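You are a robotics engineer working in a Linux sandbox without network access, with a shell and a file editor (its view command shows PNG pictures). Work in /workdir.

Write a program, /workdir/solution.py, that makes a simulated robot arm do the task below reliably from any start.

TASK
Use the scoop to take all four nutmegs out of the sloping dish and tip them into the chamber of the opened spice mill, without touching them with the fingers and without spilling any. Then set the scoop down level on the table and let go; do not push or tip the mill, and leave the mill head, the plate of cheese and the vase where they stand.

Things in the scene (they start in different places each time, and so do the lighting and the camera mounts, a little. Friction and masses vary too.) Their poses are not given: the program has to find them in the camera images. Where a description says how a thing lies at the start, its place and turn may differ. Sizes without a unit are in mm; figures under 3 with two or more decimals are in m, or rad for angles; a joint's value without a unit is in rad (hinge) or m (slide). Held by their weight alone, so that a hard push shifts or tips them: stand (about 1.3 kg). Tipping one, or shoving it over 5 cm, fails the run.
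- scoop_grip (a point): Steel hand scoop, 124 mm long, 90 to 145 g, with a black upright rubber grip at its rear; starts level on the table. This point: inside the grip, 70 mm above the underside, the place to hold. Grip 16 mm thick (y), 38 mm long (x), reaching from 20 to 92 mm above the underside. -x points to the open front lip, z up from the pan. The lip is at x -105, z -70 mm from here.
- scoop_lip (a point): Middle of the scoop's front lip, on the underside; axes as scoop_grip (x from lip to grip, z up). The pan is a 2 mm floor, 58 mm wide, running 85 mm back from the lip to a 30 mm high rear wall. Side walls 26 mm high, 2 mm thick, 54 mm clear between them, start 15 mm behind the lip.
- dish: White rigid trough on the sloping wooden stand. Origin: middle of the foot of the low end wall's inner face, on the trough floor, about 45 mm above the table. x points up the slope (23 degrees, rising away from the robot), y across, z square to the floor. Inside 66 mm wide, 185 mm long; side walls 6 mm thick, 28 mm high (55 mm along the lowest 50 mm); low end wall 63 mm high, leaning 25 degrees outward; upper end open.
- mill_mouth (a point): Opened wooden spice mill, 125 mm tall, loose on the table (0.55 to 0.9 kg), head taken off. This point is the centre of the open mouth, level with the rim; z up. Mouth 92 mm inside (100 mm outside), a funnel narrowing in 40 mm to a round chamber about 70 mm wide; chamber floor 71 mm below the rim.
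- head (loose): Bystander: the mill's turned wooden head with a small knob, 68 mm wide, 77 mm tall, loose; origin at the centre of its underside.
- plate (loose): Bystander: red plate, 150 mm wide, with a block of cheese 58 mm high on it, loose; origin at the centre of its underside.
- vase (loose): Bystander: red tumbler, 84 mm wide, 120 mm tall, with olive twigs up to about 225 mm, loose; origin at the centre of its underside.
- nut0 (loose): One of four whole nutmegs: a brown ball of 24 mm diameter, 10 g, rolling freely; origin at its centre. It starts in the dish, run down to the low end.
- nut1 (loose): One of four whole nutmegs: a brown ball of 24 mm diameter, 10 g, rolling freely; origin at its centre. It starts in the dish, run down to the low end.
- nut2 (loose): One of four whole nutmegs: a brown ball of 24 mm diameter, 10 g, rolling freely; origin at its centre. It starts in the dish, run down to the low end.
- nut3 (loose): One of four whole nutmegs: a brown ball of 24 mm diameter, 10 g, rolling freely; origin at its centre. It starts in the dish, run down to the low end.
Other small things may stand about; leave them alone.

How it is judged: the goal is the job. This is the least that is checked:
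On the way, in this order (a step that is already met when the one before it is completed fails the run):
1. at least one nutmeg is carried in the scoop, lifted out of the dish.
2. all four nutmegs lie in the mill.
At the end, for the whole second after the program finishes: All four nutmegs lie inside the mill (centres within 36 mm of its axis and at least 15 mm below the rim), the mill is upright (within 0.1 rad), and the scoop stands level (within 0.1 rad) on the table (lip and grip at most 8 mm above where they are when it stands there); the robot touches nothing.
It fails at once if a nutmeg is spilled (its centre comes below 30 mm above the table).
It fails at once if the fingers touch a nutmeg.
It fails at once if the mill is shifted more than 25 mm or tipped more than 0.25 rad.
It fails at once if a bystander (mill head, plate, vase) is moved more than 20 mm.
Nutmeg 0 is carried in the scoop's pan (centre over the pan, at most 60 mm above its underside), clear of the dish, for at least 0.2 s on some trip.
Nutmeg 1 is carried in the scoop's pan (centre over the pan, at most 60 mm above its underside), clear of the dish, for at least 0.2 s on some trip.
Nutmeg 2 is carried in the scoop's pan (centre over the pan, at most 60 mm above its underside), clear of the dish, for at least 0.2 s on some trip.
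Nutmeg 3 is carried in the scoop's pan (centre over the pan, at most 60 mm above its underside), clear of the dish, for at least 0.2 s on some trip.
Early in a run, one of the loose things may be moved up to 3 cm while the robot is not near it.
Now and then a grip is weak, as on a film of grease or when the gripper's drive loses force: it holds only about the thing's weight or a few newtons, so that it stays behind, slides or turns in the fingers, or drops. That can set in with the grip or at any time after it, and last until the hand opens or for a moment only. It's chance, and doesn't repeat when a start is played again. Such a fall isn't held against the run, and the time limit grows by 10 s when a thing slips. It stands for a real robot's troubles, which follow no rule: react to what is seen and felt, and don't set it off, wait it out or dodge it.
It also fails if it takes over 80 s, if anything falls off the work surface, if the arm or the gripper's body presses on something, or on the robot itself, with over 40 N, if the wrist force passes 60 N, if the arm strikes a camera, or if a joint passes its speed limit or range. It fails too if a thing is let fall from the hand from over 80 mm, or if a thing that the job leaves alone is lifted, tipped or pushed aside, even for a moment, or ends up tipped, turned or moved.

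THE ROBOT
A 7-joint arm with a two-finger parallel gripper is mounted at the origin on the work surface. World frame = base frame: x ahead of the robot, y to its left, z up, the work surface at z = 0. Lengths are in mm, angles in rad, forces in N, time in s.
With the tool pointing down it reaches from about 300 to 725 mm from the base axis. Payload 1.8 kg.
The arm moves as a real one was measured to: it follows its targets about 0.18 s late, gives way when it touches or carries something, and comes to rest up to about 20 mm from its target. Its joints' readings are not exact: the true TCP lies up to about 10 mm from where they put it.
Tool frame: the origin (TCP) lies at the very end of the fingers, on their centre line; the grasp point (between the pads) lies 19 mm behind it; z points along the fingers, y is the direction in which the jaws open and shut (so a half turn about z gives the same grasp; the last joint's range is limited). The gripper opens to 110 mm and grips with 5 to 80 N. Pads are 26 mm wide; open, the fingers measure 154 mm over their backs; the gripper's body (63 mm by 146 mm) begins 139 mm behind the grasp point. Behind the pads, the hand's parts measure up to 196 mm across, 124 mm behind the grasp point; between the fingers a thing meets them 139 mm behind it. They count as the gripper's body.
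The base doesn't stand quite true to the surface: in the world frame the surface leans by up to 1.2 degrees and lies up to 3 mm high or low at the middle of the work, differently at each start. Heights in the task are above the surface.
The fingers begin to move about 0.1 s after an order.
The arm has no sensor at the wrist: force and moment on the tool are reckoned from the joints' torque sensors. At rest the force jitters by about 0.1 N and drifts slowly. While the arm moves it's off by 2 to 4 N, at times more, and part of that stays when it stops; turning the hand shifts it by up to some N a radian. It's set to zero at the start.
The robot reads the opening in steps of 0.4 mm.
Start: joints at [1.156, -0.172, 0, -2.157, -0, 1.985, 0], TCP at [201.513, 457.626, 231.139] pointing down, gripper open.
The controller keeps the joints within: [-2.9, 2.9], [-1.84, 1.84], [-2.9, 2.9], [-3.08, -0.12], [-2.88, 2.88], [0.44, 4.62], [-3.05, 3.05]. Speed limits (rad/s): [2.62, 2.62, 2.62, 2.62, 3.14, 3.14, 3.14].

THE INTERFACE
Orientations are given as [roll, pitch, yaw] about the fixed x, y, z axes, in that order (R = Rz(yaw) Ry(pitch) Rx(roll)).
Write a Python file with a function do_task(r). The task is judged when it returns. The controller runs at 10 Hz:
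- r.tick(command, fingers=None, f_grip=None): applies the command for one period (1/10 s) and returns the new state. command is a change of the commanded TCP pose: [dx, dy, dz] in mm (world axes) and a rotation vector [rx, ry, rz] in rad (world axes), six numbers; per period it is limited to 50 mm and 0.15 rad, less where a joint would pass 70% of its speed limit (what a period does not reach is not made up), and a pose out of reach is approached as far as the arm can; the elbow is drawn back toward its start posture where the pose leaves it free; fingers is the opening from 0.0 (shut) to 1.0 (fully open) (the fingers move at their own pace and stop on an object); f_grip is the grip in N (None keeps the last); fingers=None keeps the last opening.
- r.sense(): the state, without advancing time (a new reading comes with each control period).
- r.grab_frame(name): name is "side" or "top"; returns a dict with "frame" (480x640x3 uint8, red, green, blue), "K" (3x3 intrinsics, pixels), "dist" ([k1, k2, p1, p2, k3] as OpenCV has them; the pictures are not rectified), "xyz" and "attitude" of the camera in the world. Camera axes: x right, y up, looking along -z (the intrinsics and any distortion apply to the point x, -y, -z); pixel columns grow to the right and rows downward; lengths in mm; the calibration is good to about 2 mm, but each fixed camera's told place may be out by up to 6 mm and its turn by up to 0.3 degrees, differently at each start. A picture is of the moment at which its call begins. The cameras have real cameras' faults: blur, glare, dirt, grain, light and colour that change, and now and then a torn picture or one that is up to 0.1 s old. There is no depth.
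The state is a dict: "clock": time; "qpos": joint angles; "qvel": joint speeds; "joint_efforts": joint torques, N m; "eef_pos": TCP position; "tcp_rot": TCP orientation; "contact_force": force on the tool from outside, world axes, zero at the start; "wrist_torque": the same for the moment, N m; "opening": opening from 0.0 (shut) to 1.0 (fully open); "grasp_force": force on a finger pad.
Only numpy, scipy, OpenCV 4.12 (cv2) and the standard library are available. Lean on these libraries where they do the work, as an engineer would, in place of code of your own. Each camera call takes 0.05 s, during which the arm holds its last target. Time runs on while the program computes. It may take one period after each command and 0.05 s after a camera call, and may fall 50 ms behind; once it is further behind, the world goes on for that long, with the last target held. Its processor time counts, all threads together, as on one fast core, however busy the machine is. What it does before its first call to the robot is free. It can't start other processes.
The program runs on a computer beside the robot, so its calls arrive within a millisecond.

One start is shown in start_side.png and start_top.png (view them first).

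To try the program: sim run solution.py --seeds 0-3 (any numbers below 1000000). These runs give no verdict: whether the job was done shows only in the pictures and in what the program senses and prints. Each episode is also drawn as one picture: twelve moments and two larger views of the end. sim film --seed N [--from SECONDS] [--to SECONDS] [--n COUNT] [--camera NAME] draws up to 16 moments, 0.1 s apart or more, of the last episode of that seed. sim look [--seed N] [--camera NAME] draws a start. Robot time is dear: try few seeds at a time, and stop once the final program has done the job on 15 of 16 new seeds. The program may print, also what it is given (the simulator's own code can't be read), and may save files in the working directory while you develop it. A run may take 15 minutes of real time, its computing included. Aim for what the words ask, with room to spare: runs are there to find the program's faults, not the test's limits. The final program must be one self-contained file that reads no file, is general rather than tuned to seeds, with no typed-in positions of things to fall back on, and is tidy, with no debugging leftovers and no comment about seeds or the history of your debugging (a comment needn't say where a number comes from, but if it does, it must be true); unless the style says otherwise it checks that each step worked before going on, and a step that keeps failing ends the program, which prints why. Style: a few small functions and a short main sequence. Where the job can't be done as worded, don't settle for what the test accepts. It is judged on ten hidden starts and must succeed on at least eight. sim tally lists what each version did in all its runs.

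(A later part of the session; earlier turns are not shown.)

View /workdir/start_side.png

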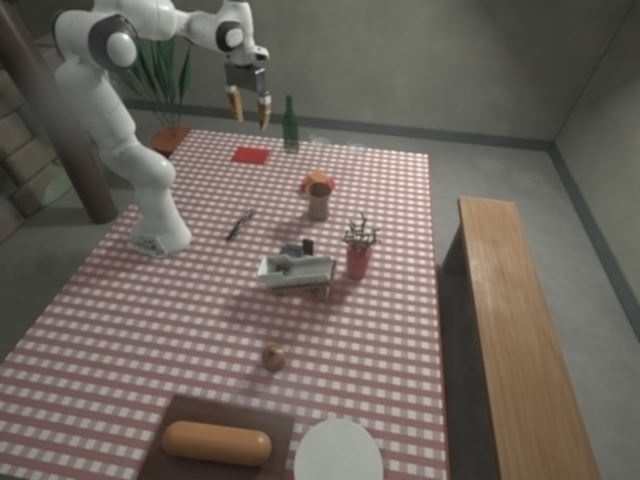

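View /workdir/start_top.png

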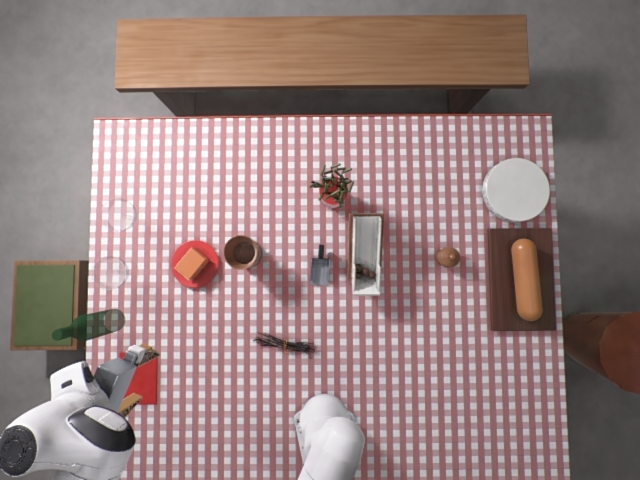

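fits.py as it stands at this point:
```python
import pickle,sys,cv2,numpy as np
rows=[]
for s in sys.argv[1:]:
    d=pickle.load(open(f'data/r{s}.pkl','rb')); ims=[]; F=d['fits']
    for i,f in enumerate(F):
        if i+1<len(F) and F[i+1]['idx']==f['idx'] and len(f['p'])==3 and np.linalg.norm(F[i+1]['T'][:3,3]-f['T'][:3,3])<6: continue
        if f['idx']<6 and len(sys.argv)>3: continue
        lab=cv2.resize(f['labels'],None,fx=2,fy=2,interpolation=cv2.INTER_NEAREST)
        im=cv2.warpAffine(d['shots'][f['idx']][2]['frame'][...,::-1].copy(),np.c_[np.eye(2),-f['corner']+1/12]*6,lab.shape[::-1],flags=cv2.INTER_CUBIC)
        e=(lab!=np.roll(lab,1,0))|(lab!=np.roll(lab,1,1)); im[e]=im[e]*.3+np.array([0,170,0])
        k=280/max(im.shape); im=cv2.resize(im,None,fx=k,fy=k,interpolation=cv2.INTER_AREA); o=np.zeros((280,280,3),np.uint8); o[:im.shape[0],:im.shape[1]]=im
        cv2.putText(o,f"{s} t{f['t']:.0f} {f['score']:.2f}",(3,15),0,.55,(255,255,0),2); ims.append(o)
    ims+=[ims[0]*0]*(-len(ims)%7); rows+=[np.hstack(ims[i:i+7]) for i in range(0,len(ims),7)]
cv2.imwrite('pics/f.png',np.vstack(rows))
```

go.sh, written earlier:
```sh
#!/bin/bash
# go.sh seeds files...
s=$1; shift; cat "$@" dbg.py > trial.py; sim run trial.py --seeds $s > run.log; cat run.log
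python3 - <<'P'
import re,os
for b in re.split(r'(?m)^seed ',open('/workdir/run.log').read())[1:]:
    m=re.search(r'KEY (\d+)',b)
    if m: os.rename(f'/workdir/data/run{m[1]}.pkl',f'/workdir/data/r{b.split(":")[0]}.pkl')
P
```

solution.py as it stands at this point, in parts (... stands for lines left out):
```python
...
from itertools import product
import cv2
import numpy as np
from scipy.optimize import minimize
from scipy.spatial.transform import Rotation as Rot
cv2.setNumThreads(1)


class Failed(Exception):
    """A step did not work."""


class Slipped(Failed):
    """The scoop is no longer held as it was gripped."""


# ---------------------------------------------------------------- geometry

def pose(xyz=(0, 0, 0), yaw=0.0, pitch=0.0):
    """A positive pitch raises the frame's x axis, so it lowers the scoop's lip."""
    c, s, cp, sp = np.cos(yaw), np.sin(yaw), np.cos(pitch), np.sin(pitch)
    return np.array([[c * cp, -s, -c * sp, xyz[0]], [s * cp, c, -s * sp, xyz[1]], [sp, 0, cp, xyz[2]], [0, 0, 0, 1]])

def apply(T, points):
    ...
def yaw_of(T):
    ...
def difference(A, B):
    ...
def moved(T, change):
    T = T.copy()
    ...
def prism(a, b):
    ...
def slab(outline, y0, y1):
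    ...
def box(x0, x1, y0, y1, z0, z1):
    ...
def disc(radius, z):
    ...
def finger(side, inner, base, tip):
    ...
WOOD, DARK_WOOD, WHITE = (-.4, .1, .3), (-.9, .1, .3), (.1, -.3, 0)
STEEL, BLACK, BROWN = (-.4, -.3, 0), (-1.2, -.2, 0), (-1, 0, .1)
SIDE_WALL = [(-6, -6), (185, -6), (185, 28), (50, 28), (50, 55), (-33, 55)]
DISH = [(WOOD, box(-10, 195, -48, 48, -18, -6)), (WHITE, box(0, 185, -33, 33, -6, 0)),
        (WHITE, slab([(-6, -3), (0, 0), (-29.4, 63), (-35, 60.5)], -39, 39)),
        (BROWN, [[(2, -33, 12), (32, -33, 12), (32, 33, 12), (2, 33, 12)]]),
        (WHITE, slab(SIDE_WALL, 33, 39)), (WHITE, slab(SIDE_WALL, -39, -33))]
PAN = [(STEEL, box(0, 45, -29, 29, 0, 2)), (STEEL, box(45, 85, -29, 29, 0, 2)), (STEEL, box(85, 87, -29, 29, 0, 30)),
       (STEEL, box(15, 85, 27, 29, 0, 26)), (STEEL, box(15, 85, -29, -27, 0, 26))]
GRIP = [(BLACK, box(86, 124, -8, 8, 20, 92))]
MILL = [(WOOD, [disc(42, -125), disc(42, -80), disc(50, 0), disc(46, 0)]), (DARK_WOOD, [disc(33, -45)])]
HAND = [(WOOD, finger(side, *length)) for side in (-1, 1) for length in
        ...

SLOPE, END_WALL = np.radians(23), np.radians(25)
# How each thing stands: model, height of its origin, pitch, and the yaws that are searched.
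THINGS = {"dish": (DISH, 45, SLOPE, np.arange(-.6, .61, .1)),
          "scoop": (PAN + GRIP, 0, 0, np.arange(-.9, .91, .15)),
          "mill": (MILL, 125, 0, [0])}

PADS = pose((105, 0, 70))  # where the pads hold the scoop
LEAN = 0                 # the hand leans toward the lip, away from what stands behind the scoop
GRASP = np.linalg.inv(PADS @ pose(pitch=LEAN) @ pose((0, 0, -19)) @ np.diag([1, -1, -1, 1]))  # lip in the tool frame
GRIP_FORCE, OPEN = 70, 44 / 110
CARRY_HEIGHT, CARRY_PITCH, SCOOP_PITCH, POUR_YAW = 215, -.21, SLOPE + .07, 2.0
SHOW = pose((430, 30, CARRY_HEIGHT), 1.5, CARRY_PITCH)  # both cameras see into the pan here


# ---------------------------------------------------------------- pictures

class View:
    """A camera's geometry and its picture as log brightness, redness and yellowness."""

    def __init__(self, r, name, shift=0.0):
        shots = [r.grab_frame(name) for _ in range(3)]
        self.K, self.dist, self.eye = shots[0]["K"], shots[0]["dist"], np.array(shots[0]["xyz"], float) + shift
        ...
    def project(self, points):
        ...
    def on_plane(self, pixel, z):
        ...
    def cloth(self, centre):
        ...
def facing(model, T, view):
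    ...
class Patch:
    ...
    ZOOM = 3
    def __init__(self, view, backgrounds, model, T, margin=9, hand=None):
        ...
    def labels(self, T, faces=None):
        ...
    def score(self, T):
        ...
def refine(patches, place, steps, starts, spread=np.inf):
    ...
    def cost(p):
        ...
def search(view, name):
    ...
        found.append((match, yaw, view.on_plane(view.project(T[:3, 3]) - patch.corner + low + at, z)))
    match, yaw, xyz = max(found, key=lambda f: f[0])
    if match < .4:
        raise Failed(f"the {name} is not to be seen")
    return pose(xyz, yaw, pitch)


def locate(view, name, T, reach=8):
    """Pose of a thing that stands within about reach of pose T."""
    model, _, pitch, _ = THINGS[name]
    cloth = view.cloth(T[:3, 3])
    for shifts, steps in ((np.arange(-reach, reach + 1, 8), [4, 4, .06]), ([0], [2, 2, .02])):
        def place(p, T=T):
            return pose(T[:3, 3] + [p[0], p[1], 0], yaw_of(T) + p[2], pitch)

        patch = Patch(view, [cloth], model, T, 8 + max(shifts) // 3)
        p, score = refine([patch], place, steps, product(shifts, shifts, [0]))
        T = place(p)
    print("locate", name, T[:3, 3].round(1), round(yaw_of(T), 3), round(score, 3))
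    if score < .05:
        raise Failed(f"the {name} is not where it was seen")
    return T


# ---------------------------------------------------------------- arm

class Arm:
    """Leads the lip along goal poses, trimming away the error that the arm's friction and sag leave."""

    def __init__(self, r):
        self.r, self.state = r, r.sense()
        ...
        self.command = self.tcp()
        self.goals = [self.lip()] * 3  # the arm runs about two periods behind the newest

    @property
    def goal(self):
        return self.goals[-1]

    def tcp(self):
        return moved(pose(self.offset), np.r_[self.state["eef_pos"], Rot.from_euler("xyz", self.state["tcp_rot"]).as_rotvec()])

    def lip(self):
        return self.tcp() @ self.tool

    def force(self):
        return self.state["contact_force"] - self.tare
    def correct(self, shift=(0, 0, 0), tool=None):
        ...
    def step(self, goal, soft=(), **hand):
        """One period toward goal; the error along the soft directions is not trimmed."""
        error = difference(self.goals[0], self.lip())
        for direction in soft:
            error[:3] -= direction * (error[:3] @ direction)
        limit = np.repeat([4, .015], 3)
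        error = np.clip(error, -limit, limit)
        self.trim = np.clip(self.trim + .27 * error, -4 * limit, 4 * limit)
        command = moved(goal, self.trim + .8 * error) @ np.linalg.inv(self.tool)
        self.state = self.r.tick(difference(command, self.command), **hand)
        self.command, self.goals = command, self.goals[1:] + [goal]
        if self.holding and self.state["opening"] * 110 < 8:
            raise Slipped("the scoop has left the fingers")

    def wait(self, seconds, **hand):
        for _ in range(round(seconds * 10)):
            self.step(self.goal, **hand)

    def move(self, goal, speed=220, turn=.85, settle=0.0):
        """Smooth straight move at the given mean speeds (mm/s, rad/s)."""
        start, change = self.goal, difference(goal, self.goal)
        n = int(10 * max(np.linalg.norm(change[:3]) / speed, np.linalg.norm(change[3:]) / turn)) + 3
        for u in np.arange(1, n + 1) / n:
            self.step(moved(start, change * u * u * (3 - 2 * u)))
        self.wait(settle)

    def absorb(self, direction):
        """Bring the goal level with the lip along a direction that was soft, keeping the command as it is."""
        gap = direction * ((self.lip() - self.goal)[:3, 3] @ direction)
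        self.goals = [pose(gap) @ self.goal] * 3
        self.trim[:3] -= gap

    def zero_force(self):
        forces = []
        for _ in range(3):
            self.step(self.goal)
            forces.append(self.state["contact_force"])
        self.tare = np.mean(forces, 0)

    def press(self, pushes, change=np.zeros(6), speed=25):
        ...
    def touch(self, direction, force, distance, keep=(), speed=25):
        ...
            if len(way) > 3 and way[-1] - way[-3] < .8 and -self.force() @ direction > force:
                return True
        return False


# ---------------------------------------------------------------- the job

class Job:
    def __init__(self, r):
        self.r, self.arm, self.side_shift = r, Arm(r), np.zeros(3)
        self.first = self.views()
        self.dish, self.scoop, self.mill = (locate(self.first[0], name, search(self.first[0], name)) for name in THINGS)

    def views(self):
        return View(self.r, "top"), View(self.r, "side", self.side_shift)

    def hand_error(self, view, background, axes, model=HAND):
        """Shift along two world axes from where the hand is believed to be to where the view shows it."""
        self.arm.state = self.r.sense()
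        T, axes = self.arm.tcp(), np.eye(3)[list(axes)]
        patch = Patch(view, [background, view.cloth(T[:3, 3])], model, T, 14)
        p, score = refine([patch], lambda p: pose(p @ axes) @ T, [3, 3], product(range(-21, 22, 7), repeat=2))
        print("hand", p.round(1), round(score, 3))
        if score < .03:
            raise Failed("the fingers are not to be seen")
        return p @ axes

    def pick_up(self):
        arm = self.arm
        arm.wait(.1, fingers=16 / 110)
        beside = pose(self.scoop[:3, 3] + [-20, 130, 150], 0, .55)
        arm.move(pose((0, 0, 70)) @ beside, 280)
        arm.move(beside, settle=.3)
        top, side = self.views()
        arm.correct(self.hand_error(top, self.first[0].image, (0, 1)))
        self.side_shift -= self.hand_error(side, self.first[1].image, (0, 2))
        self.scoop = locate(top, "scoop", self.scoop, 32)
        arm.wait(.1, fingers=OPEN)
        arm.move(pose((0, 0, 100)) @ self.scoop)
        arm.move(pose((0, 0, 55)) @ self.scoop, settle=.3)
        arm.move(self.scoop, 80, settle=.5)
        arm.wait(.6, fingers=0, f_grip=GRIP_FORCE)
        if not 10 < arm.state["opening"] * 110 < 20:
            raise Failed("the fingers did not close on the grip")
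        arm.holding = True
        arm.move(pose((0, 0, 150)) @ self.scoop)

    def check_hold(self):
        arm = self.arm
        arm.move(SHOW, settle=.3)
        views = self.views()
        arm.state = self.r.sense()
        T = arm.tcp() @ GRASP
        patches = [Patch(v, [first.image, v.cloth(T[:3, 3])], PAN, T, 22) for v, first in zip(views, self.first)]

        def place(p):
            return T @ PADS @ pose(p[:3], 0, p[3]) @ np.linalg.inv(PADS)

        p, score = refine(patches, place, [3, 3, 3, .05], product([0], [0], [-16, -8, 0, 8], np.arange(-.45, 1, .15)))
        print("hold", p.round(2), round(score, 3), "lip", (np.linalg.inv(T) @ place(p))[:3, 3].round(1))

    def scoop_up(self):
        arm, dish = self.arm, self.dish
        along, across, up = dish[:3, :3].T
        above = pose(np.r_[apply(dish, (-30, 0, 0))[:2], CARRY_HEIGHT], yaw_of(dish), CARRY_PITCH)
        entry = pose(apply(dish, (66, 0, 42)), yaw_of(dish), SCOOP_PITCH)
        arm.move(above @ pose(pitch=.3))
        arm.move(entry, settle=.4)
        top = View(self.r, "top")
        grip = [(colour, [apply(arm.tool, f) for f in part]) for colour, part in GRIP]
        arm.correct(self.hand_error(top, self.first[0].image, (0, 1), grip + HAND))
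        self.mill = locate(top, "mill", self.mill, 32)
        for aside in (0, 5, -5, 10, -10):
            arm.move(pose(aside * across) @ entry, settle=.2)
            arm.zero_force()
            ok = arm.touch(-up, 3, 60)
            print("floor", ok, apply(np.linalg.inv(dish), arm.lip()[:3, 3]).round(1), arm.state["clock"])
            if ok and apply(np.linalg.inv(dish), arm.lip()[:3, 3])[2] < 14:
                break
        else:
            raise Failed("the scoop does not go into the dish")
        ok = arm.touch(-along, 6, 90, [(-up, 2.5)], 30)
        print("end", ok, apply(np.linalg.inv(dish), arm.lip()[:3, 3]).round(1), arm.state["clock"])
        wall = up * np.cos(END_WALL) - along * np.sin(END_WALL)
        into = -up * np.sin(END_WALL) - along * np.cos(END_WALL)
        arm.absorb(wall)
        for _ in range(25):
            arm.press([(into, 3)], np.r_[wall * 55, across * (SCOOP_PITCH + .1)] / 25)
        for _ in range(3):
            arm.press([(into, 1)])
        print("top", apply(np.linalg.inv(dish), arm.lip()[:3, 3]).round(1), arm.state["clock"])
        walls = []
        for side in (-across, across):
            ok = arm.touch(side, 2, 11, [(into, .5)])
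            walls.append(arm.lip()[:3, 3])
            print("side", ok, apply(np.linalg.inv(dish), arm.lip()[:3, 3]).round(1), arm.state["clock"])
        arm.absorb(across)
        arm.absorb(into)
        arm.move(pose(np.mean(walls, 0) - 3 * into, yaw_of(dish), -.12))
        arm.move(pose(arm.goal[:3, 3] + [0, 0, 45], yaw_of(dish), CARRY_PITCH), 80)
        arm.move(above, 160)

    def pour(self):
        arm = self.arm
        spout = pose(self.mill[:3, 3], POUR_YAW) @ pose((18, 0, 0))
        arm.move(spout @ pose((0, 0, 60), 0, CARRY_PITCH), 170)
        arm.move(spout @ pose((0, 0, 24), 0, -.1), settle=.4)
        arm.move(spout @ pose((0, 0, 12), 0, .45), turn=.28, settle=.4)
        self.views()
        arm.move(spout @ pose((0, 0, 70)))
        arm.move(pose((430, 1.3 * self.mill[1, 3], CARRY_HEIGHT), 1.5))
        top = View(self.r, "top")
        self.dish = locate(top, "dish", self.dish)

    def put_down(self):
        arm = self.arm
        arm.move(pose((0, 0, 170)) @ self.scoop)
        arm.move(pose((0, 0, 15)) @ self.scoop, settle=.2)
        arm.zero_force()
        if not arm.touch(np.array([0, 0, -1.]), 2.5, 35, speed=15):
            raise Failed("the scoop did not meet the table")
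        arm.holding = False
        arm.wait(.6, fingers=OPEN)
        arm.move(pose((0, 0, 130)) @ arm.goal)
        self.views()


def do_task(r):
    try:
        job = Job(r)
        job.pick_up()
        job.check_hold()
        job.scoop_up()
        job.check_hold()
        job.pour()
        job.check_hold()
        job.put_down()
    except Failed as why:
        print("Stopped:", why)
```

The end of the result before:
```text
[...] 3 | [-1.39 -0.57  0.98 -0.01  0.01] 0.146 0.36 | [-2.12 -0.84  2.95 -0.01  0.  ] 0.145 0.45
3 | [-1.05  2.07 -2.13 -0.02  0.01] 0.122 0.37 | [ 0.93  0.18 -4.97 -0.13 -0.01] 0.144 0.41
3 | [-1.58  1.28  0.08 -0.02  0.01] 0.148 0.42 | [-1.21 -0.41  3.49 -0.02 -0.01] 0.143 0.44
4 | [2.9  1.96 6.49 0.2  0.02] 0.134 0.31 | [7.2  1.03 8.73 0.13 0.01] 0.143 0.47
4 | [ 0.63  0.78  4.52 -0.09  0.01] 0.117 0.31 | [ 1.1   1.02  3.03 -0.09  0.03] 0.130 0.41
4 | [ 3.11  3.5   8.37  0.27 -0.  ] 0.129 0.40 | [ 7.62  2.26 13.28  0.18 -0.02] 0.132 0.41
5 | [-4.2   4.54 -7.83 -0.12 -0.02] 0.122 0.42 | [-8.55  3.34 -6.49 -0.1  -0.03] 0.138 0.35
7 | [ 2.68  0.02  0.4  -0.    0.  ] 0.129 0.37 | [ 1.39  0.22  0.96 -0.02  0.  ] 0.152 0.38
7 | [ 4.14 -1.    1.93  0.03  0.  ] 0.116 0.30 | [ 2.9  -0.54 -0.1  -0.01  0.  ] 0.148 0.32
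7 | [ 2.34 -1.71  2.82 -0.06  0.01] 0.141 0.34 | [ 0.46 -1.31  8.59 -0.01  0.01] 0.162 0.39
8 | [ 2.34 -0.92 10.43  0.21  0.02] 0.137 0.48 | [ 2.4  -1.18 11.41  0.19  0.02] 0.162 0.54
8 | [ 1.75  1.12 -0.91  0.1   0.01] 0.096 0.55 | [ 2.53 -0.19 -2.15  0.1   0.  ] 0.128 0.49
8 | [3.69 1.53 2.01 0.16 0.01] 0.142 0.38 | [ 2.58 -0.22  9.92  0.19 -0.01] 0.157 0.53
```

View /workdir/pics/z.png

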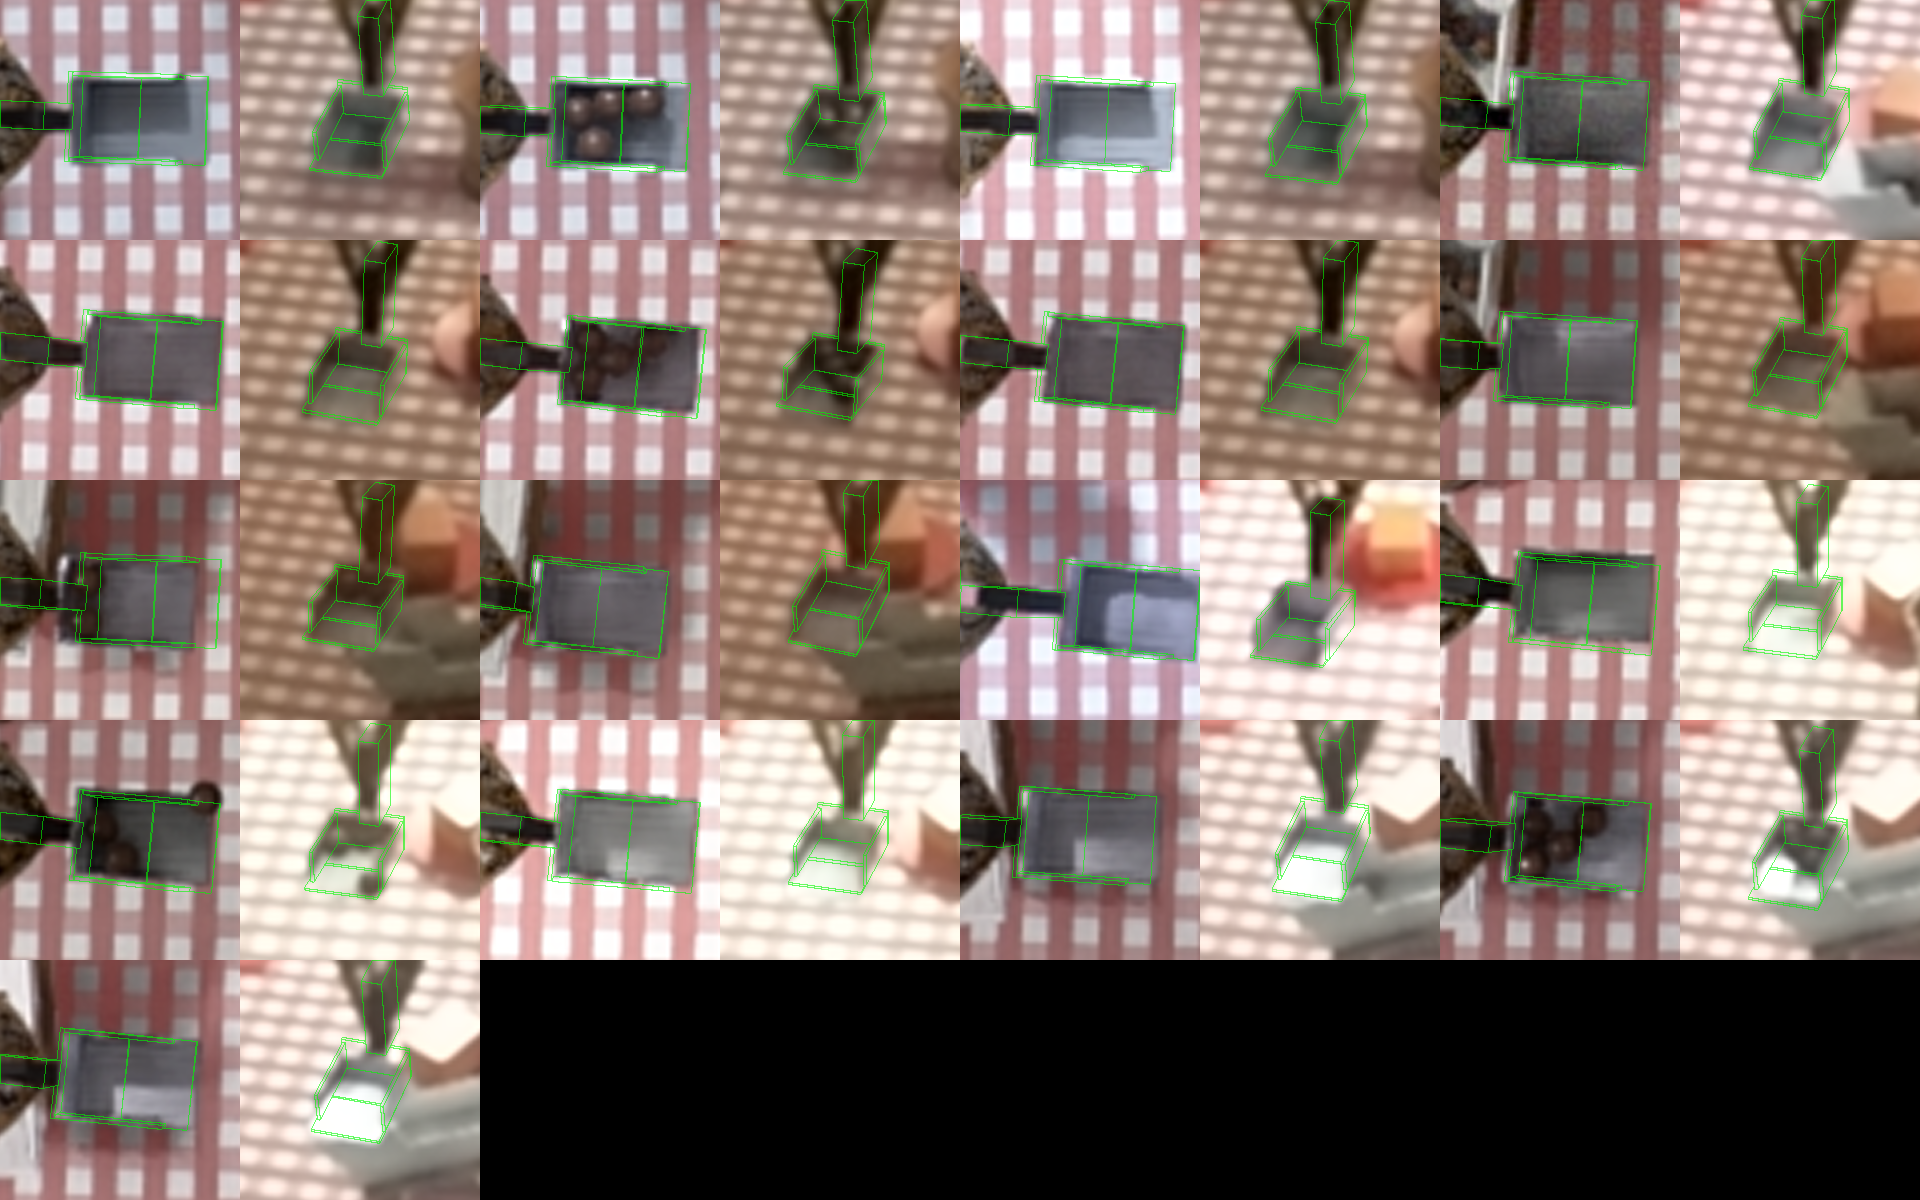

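```bash
cd /workdir; python3 - <<'E'
s=open('solution.py').read()
a=s.index('PADS = pose');b=s.index('# ---------------------------------------------------------------- pictures')
s=s[:a]+'''PADS = pose((105, 0, 70))  # where the pads hold the scoop
GRASP = np.linalg.inv(PADS @ pose((0, 0, -19)) @ np.diag([1, -1, -1, 1]))  # the lip in the tool frame
GRIP_FORCE, JAW = 70, 110
CARRY_HEIGHT, CARRY_PITCH, SCOOP_PITCH = 210, -.21, SLOPE + .07
POUR_YAW = 2.0  # keeps the grip within reach and on the robot's side of the mill
SHOW = pose((380, 70, 200), .8, CARRY_PITCH)  # the top camera sees into the pan here, the side camera sees its flank
DOWN = np.array([0, 0, -1.0])


'''+s[b:]
a=s.index('def locate(');b=s.index('# ---------------------------------------------------------------- arm')
s=s[:a]+'''def locate(view, name, T, reach=8, hand=None):
    """Pose of a thing that stands within about reach of pose T."""
    model, _, pitch, _ = THINGS[name]
    cloth = view.cloth(T[:3, 3])
    for shifts, steps in ((np.arange(-reach, reach + 1, 8), [4, 4, .06]), ([0], [2, 2, .02])):
        def place(p, T=T):
            return T @ pose(pitch=-pitch) @ pose((p[0], p[1], 0), p[2], pitch)

        patch = Patch(view, [cloth], model, T, 8 + max(shifts) // 3, hand)
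        p, score = refine([patch], place, steps, product(shifts, shifts, [0]), [50, 50, .3])
        T = place(p)
    print("locate", name, T[:3, 3].round(1), round(yaw_of(T), 3), round(score, 3))
    if score < .05:
        raise Failed(f"the {name} is not where it was seen")
    return T


def misplacement(view, background, model, T, axes, hand=None):
    """Shift along two world axes from where a model is believed to be to where the view shows it."""
    axes = np.eye(3)[list(axes)]
    patch = Patch(view, [background, view.cloth(T[:3, 3])], model, T, 14, hand)
    p, score = refine([patch], lambda p: pose(p @ axes) @ T, [3, 3], product(range(-18, 19, 6), repeat=2), 12)
    print("misplaced", p.round(1), round(score, 3))
    if score < .03 or abs(p).max() > 28:
        raise Failed("the hand or the scoop is not to be seen where the arm holds it")
    return p @ axes


def brownness(view, T, xs, half_width, plain_xs):
    """How much redder the reddest nutmeg-sized spot over a trough's floor is than a plain stretch of it."""
    redness = cv2.GaussianBlur(view.image[..., 1], (0, 0), 1.5)

    def sample(xs, z):
        points = list(product(range(*xs, 3), range(-half_width, half_width + 1, 3), [z]))
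        u, v = view.project(apply(T, points)).round().astype(int).T
        return redness[v, u]

    return sample(xs, 16).max() - np.median(sample(plain_xs, 2))


'''+s[b:]
s=s.replace('''        if self.holding and self.state["opening"] * 110 < 8:
            raise Slipped("the scoop has left the fingers")
''','''        if self.holding and self.state["opening"] * JAW < 8:
            self.holding = False
            raise Failed("the scoop has left the fingers")
''')
s=s.replace('''class Slipped(Failed):
    """The scoop is no longer held as it was gripped."""


''','')
a=s.index('    def move(self');b=s.index('    def absorb')
s=s[:a]+'''    def move(self, goal, speed=220, turn=.85, settle=0.0, knock=np.inf):
        """Smooth straight move at the given mean speeds (mm/s, rad/s); stops if the force changes by knock."""
        start, change, force = self.goal, difference(goal, self.goal), self.force()
        n = int(10 * max(np.linalg.norm(change[:3]) / speed, np.linalg.norm(change[3:]) / turn)) + 3
        for u in np.minimum(np.arange(1, n + 1 + round(10 * settle)) / n, 1):
            self.step(moved(start, change * u * u * (3 - 2 * u)))
            if np.linalg.norm(self.force() - force) > knock:
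                raise Failed("the hand ran into something")

    def rise(self):
        """Go straight up from wherever the lip is."""
        self.absorb(*np.eye(3))
        self.move(pose((0, 0, max(0, CARRY_HEIGHT - self.goal[2, 3]))) @ self.goal, 160)

'''+s[b:]
a=s.index('    def absorb');b=s.index('    def zero_force')
s=s[:a]+'''    def absorb(self, *directions):
        """Bring the goal to the lip along directions that were soft, keeping the command as it is."""
        gap = sum(d * ((self.lip() - self.goal)[:3, 3] @ d) for d in directions)
        self.goals = [pose(gap) @ self.goal] * 3
        self.trim[:3] -= gap

    def where(self, frame):
        return apply(np.linalg.inv(frame), self.lip()[:3, 3])

'''+s[b:]
s=s.replace("    def tcp(self):\n        return moved(pose(self.offset), np.r_[self.state[\"eef_pos\"], Rot.from_euler(\"xyz\", self.state[\"tcp_rot\"]).as_rotvec()])",
'''    def tcp(self):
        state = self.r.sense()
        return moved(pose(self.offset), np.r_[state["eef_pos"], Rot.from_euler("xyz", state["tcp_rot"]).as_rotvec()])''')
a=s.index('class Job:')
s=s[:a]+'''class Job:
    """The steps of the job, and what is known about the scene."""

    def __init__(self, r):
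        self.r, self.arm = r, Arm(r)
        top = View(r, "top")
        self.top_scene, self.side_scene = top.image, View(r, "side").image
        self.dish, self.scoop, self.mill = (locate(top, name, search(top, name)) for name in THINGS)
        self.parking = self.scoop
        self.nutmeg_brown = self.brown_in_dish(top)
        self.dish_empty = False

    def brown_in_dish(self, top):
        return brownness(top, self.dish, (3, 34), 21, (70, 150))

    def look_at_hand(self):
        """Tie the arm to the top camera where it now stands; the hand must be tilted to show the fingers."""
        top = View(self.r, "top")
        grip = [(colour, [apply(GRASP, f) for f in part]) for colour, part in GRIP if self.arm.holding]
        self.arm.correct(misplacement(top, self.top_scene, grip + HAND, self.arm.tcp(), (0, 1)))
        return top

    def look_at_scoop(self):
        """Find the scoop on the table from close by, since it may have been moved."""
        arm, near = self.arm, pose(np.r_[apply(self.scoop, PADS[:3, 3])[:2] - (150, 0), 55], 0, .55)
        arm.wait(.1, fingers=16 / JAW)
        arm.move(pose((0, 0, 90)) @ near, 280)
        arm.move(near, settle=.2)
        self.scoop = locate(self.look_at_hand(), "scoop", self.scoop, 32, arm.tcp())

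    def pick_up(self):
        arm = self.arm
        self.look_at_scoop()
        room = np.linalg.norm((self.mill - self.scoop @ PADS)[:2, 3]) - 50
        arm.wait(.1, fingers=np.clip(2 * (room - 38), 44, 70) / JAW)
        arm.move(pose((0, 0, 85)) @ self.scoop)
        arm.move(pose((0, 0, 58)) @ self.scoop, settle=.2)
        arm.move(self.scoop, 70, settle=.4, knock=7)
        arm.wait(.5, fingers=0, f_grip=GRIP_FORCE)
        if not 10 < arm.state["opening"] * JAW < 20:
            raise Failed("the fingers did not close on the grip")
        arm.holding, self.parking = True, self.scoop
        arm.move(pose((0, 0, 150)) @ self.scoop)

    def inspect(self):
        """Show the scoop to the cameras: is it still held as gripped, and is there a nutmeg in it?"""
        arm = self.arm
        arm.correct(tool=GRASP)
        arm.move(SHOW, settle=.2)
        side, top, hand = View(self.r, "side"), View(self.r, "top"), arm.tcp()
        side.eye -= misplacement(side, self.side_scene, HAND, hand, (0, 2))

        def place(p):
            return hand @ GRASP @ PADS @ pose((p[0], 0, p[1]), 0, p[2]) @ np.linalg.inv(PADS)

        patch = Patch(side, [self.side_scene, side.cloth(SHOW[:3, 3])], PAN + GRIP, hand @ GRASP, 20, hand)
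        slip, score = refine([patch], place, [3, 3, .05], product((-12, 0, 12), range(-24, 9, 8), np.arange(-.45, 1, .15)), [6, 12, .3])
        print("hold", slip.round(2), round(score, 3), arm.state["grasp_force"])
        firm = (abs(slip) < (12, 16, .16)).all()
        if not firm:
            arm.correct(tool=np.linalg.inv(hand) @ place(slip))
        arm.correct(misplacement(top, self.top_scene, PAN + GRIP, arm.lip(), (0, 1), hand))
        brown = brownness(top, arm.lip(), (45, 80), 15, (6, 30))
        print("pan", round(brown / self.nutmeg_brown, 2), arm.state["clock"])
        return firm, brown > .4 * self.nutmeg_brown

    def enter_dish(self):
        """Lower the lip onto the dish's floor above the nutmegs; if it lands on a side wall, try a little aside."""
        arm, dish = self.arm, self.dish
        arm.move(pose(np.r_[apply(dish, (-20, 0, 0))[:2], 165], yaw_of(dish), SCOOP_PITCH), settle=.3)
        self.mill = locate(self.look_at_hand(), "mill", self.mill, 32)
        for aside in (0, 5, -5, 10, -10):
            arm.move(pose(apply(dish, (66, aside, 44)), yaw_of(dish), SCOOP_PITCH), 130, settle=.3)
            arm.zero_force()
            ok = arm.touch(-dish[:3, 2], 3, 62)
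            print("floor", ok, arm.where(dish).round(1), arm.state["clock"])
            if ok and arm.where(dish)[2] < 14:
                return
            arm.absorb(dish[:3, 2])
        raise Failed("the scoop does not go into the dish")

    def push_under(self):
        """Slide the lip down the floor, under the nutmegs, to the end wall."""
        arm, (along, _, up) = self.arm, self.dish[:3, :3].T
        for force in (6, 7.5, 9):
            ok = arm.touch(-along, force, 90, [(-up, 2.5)], 30)
            print("end", ok, arm.where(self.dish).round(1), arm.state["clock"])
            if ok and arm.where(self.dish)[0] < 14:
                return
            arm.touch(along, 6, 12, [(-up, 2.5)], 50)
        raise Failed("the lip does not get under the nutmegs")

    def lift_out(self):
        """Slide the lip up the end wall while the pan tips back, so that the nutmegs roll into it."""
        arm, (along, across, up) = self.arm, self.dish[:3, :3].T
        wall = up * np.cos(END_WALL) - along * np.sin(END_WALL)
        into = -up * np.sin(END_WALL) - along * np.cos(END_WALL)
        arm.absorb(wall)
        for _ in range(25):
            arm.press([(into, 3)], np.r_[wall * 55, across * (SCOOP_PITCH + .1)] / 25)
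        for _ in range(3):
            arm.press([(into, 1)])
        print("top", arm.where(self.dish).round(1), arm.state["clock"])
        # A nutmeg can sit on a corner of the lip; the dish's side walls nudge it into the pan.
        walls = []
        for side, turn in ((-across, .04), (across, -.08)):
            arm.press([(side, 4.5), (into, .5)], np.r_[0, 0, 0, 0, 0, turn])
            ok = arm.touch(side, 2, 11, [(into, .5)])
            walls.append(arm.lip()[:3, 3])
            print("side", ok, arm.where(self.dish).round(1), arm.state["clock"])
        arm.absorb(across, into)
        middle, yaw = np.mean(walls, 0), yaw_of(self.dish)
        arm.move(pose(middle - 3 * into, yaw, -.12))
        arm.move(pose(middle + [0, 0, 45], yaw, CARRY_PITCH), 80)
        arm.move(pose(np.r_[middle[:2], CARRY_HEIGHT], yaw, CARRY_PITCH), 160)

    def pour(self):
        arm, spout = self.arm, pose(self.mill[:3, 3], POUR_YAW) @ pose((18, 0, 0))
        arm.move(spout @ pose((0, 0, 65), 0, CARRY_PITCH), 170)
        arm.move(spout @ pose((0, 0, 26), 0, -.1), settle=.3)
        arm.move(spout @ pose((0, 0, 15), 0, .42), turn=.28, settle=.3)
        arm.move(spout @ pose((0, 0, 75), 0, .15))

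    def look_at_dish(self):
        """From the mill's side of the table, where the arm does not hide it."""
        self.arm.move(pose((430, 1.3 * self.mill[1, 3], CARRY_HEIGHT), 1.5))
        top = View(self.r, "top")
        brown = self.brown_in_dish(top)
        print("dish", round(brown / self.nutmeg_brown, 2), round(self.nutmeg_brown, 2))
        self.dish_empty = brown < .4 * self.nutmeg_brown
        if not self.dish_empty:
            self.dish = locate(top, "dish", self.dish)

    def put_down(self):
        """Set the scoop down where it stood. One that hangs lip down is let turn flat in a loosened grip."""
        arm, sag = self.arm, (np.linalg.inv(GRASP) @ self.arm.tool)[2, 3]
        arm.correct(tool=GRASP)
        arm.move(pose((0, 0, 170)) @ self.parking)
        arm.move(pose((0, 0, 15 - min(sag, 0))) @ self.parking, settle=.2)
        arm.zero_force()
        landed = arm.touch(DOWN, 2.5, 40, speed=15)
        arm.holding = False
        if sag < -15:
            arm.wait(.2, f_grip=5)
            landed = arm.touch(DOWN, 4, arm.lip()[2, 3])
        print("down", landed, arm.lip()[2, 3])
        self.let_go()

    def let_go(self):
        self.arm.wait(.5, fingers=44 / JAW, f_grip=GRIP_FORCE)
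        self.arm.absorb(DOWN)
        self.arm.move(pose((0, 0, 110)) @ self.arm.goal)
        self.scoop = self.parking


def next_step(job):
    """Do what the state of things calls for; True once the job is done."""
    if not job.arm.holding:
        job.pick_up()
    firm, loaded = job.inspect()
    if loaded:
        job.pour()
        job.look_at_dish()
    elif job.dish_empty:
        job.put_down()
        job.look_at_scoop()
        return True
    elif not firm:
        print("The scoop has shifted in the fingers; gripping it anew.")
        job.put_down()
    else:
        job.enter_dish()
        job.push_under()
        job.lift_out()
    return False


def do_task(r):
    try:
        job = Job(r)
        for _ in range(8):
            if next_step(job):
                return
    except Failed as why:
        print("Stopped:", why)
'''
open('solution.py','w').write(s)
E
sed -i 's/len(f\[.p.\])==3 and/len(f["p"])==len(F[i+1]["p"])==3 and/' fits.py
./go.sh 0-5 solution.py | grep -v 'drawn'; python3 fits.py 0 1 2
```

View /workdir/pics/f.png

```text
seed 0: ran (21.32 s, 0.82 s of it while the program computed)
  peaks (forces smoothed over 0.04 s; joint_speed as a share of its limit): {'wrist_N': 7.48, 'joint_speed': 0.56}
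  printed:
    locate dish [462.6 193.4  45. ] -0.163 0.154
    locate scoop [417.2  42.5   0. ] 0.02 0.172
    locate mill [ 541.8 -167.1  125. ] 0.062 0.187
    misplaced [-2.2 -0.6] 0.167
    locate scoop [420.1  43.8   0. ] 0.01 0.13
    misplaced [-7.2  0.5] 0.154
    hold [-10.87   8.25   0.09] 0.152 69.81962874177952
    misplaced [-1.2  0.7] 0.168
    pan 0.1 9.6417
    misplaced [-27.  17.] 0.12
    locate mill [ 541.8 -166.8  125. ] 0.084 0.183
    floor True [69.7 -2.1 40.3] 14.6167
    floor True [65.9  5.1 40.4] 16.0167
    floor True [68.2 -2.2 39.9] 17.3167
    floor True [62.3  7.9 39.8] 18.7167
    floor True [ 66.8 -12.5  39.7] 20.0167
    Stopped: the scoop does not go into the dish
    KEY 446103 end 20.0
seed 1: stopped at 3.13 s: the arm or the gripper's body pressed on something with over 40 N (3.13 s, 0.32 s of it while the program computed)
  peaks (forces smoothed over 0.04 s; joint_speed as a share of its limit): {'wrist_N': 10.07, 'joint_speed': 0.67}
  printed:
    locate dish [ 467.8 -233.7   45. ] 0.141 0.169
    locate scoop [380.5 -12.8   0. ] 0.368 0.202
    locate mill [511.2 264.2 125. ] 0.012 0.154
    Exception ignored in: <_io.TextIOWrapper mode='rw' encoding='UTF-8'>
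    Traceback (most recent call last):
    BrokenPipeError: [Errno 32] Broken pipe
seed 2: ran (47.33 s, 1.02 s of it while the program computed)
  peaks (forces smoothed over 0.04 s; joint_speed as a share of its limit): {'wrist_N': 6.49, 'joint_speed': 0.58}
  printed:
    locate dish [488.3 184.1  45. ] -0.131 0.145
    locate scoop [421.8   8.9   0. ] 0.06 0.181
    locate mill [ 606.1 -204.1  125. ] -0.023 0.187
    misplaced [-0.4  1.3] 0.16
    locate scoop [432.5  17.7   0. ] 0.046 0.161
    misplaced [-1.4 -4.2] 0.166
    hold [-3.74  8.71  0.08] 0.163 69.98356005033202
    misplaced [2.1 4.8] 0.115
    pan 0.09 9.4917
    misplaced [-4.9 -6.6] 0.118
    locate mill [ 606.  -204.2  125. ] 0.006 0.188
    floor True [65.5 -1.5  2.9] 15.8167
    end True [-3.4 -0.9  3.2] 19.5167
    top [-26.5  -0.5  50.1] 22.3167
    side True [-25.4  -8.   55. ] 23.4167
    side True [-27.6   1.9  54.9] 24.7167
    misplaced [2.1 1.1] 0.152
    hold [0.99 7.1  0.02] 0.176 69.99911297109065
    misplaced [3.3 4.5] 0.117
    pan 1.3 28.0167
    dish 0.03 0.29
    misplaced [ -3.3 -10.5] 0.164
    hold [-3.61  9.16  0.07] 0.154 70.00010965888578
    misplaced [1.9 2.4] 0.115
    pan 0.13 37.5667
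    down True -2.2759652890982878
    misplaced [-4.1 -6.4] 0.142
    locate scoop [429.1   9.4   0. ] 0.096 0.159
    KEY 435170 end 46.0
seed 3: ran (51.87 s, 1.07 s of it while the program computed)
  peaks (forces smoothed over 0.04 s; joint_speed as a share of its limit): {'wrist_N': 4.99, 'joint_speed': 0.59}
  printed:
    locate dish [ 486.3 -215.8   45. ] 0.016 0.168
    locate scoop [440.9 -54.3   0. ] 0.158 0.141
    locate mill [578.5 136.6 125. ] 0.004 0.18
    misplaced [-7.5 -2.3] 0.141
    locate scoop [466.8 -65.    0. ] 0.231 0.138
    misplaced [3.1 5.9] 0.147
    hold [-13.7   10.38   0.17] 0.149 69.4446252011403
    misplaced [0.9 1.2] 0.146
    pan 0.2 9.55
    The scoop has shifted in the fingers; gripping it anew.
    down True -1.6904967219355669
    misplaced [-0.2 -2. ] 0.139
    locate scoop [466.6 -59.6   0. ] 0.198 0.123
    misplaced [3.2 5. ] 0.146
    hold [-14.99   9.57   0.19] 0.135 69.9997638719833
    misplaced [0.6 2.1] 0.145
    pan 0.2 23.9583
    The scoop has shifted in the fingers; gripping it anew.
    down True 7.881372016688616
    misplaced [-1.2 -2.3] 0.138
    locate scoop [462.  -57.3   0. ] 0.169 0.129
    misplaced [3.9 5.2] 0.141
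    hold [-9.79  9.48  0.17] 0.137 69.96351033547853
    misplaced [0.5 0.6] 0.138
    pan 0.22 37.8417
    The scoop has shifted in the fingers; gripping it anew.
    down True -0.8823436811265424
    misplaced [-0.4 -0.3] 0.137
    locate scoop [463.9 -52.2   0. ] 0.109 0.123
    Stopped: the scoop has left the fingers
    KEY 427659 end 50.6
seed 4: ran (48.63 s, 1.12 s of it while the program computed)
  peaks (forces smoothed over 0.04 s; joint_speed as a share of its limit): {'wrist_N': 7.04, 'joint_speed': 0.6}
  printed:
    locate dish [484.5 194.7  45. ] -0.129 0.141
    locate scoop [457.8   3.4   0. ] 0.146 0.195
    locate mill [ 529.9 -217.9  125. ] 0.081 0.187
    misplaced [-10.3  -1.9] 0.14
    locate scoop [473.5  -4.7   0. ] 0.132 0.155
    misplaced [2.6 7.3] 0.152
    hold [ 3.85 10.36  0.08] 0.166 69.53571673482656
    misplaced [4.2 6.8] 0.125
    pan 0.17 9.575
    misplaced [-5.5 -7.8] 0.115
    locate mill [ 529.8 -218.2  125. ] 0.078 0.189
    floor True [65.3 -0.6 -3.6] 16.3917
    end True [ 0.2 -1.8 -2.3] 20.2917
    top [-31.3  -0.7  44.9] 23.0917
    side True [-28.9  -8.6  45.8] 24.4917
    side True [-29.7  -0.8  45.9] 26.3917
    misplaced [1.4 5.1] 0.149
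    hold [-0.62  6.82  0.16] 0.152 69.99988594496244
    misplaced [-1.9  2.1] 0.098
    pan 0.81 29.7917
    dish 0.12 0.31
    misplaced [3.6 4.5] 0.147
    hold [4.22 7.64 0.07] 0.143 70.00000986447048
    misplaced [8.3 6.6] 0.131
    pan 0.16 39.15
    down True -1.2665349550868328
    misplaced [-5.4 -3.7] 0.137
    locate scoop [468.7  -8.3   0. ] 0.161 0.154
    KEY 444035 end 47.3
seed 5: ran (60.11 s, 1.36 s of it while the program computed)
  peaks (forces smoothed over 0.04 s; joint_speed as a share of its limit): {'wrist_N': 5.44, 'joint_speed': 0.65}
  printed:
    locate dish [ 412.4 -217.9   45. ] -0.076 0.191
    locate scoop [420.6 -13.5   0. ] 0.223 0.167
    locate mill [570.2 209.7 125. ] 0.032 0.153
    misplaced [-6.9  1.5] 0.147
    locate scoop [420.6 -13.5   0. ] 0.223 0.149
    misplaced [-1.9 -0.1] 0.161
    hold [-15.78   2.82  -0.08] 0.154 68.90959779572192
    misplaced [-7.7  2.9] 0.141
    pan 0.05 9.325
    The scoop has shifted in the fingers; gripping it anew.
    down True -1.4737501273683051
    misplaced [ 6.4 -3.1] 0.128
    locate scoop [399.7  -6.6   0. ] 0.113 0.139
    misplaced [ 0.7 -3.6] 0.151
    hold [-3.87  6.47  0.05] 0.143 69.93267634883523
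    misplaced [-0.5  0.9] 0.152
    pan 0.07 23.2833
    misplaced [3.1 4. ] 0.147
    locate mill [570.6 209.8 125. ] 0.03 0.157
    floor True [66.3 -0.  -3.8] 30.1917
    end True [ 5.7 -1.8 -2.6] 33.3917
    top [-20.   -0.3  43.8] 36.1917
    side True [-18.7  -9.1  48.2] 37.3917
    side True [-15.9   0.6  47.7] 38.5917
    misplaced [-2.5 -1.2] 0.155
    hold [ 2.05 -1.1  -0.02] 0.16 69.9342786600755
    misplaced [-1.7 -2.2] 0.153
    pan 0.47 42.2917
    dish 0.01 0.19
    misplaced [ 1.  -0.4] 0.161
    hold [-1.75  8.41  0.11] 0.145 69.99995810250766
    misplaced [ 0.4 -1.2] 0.152
    pan 0.06 50.6167
    down True -0.483758004455737
    misplaced [ 0.5 -1.3] 0.132
    locate scoop [395.3  -6.7   0. ] 0.115 0.139
    KEY 438584 end 58.8
6 run
```

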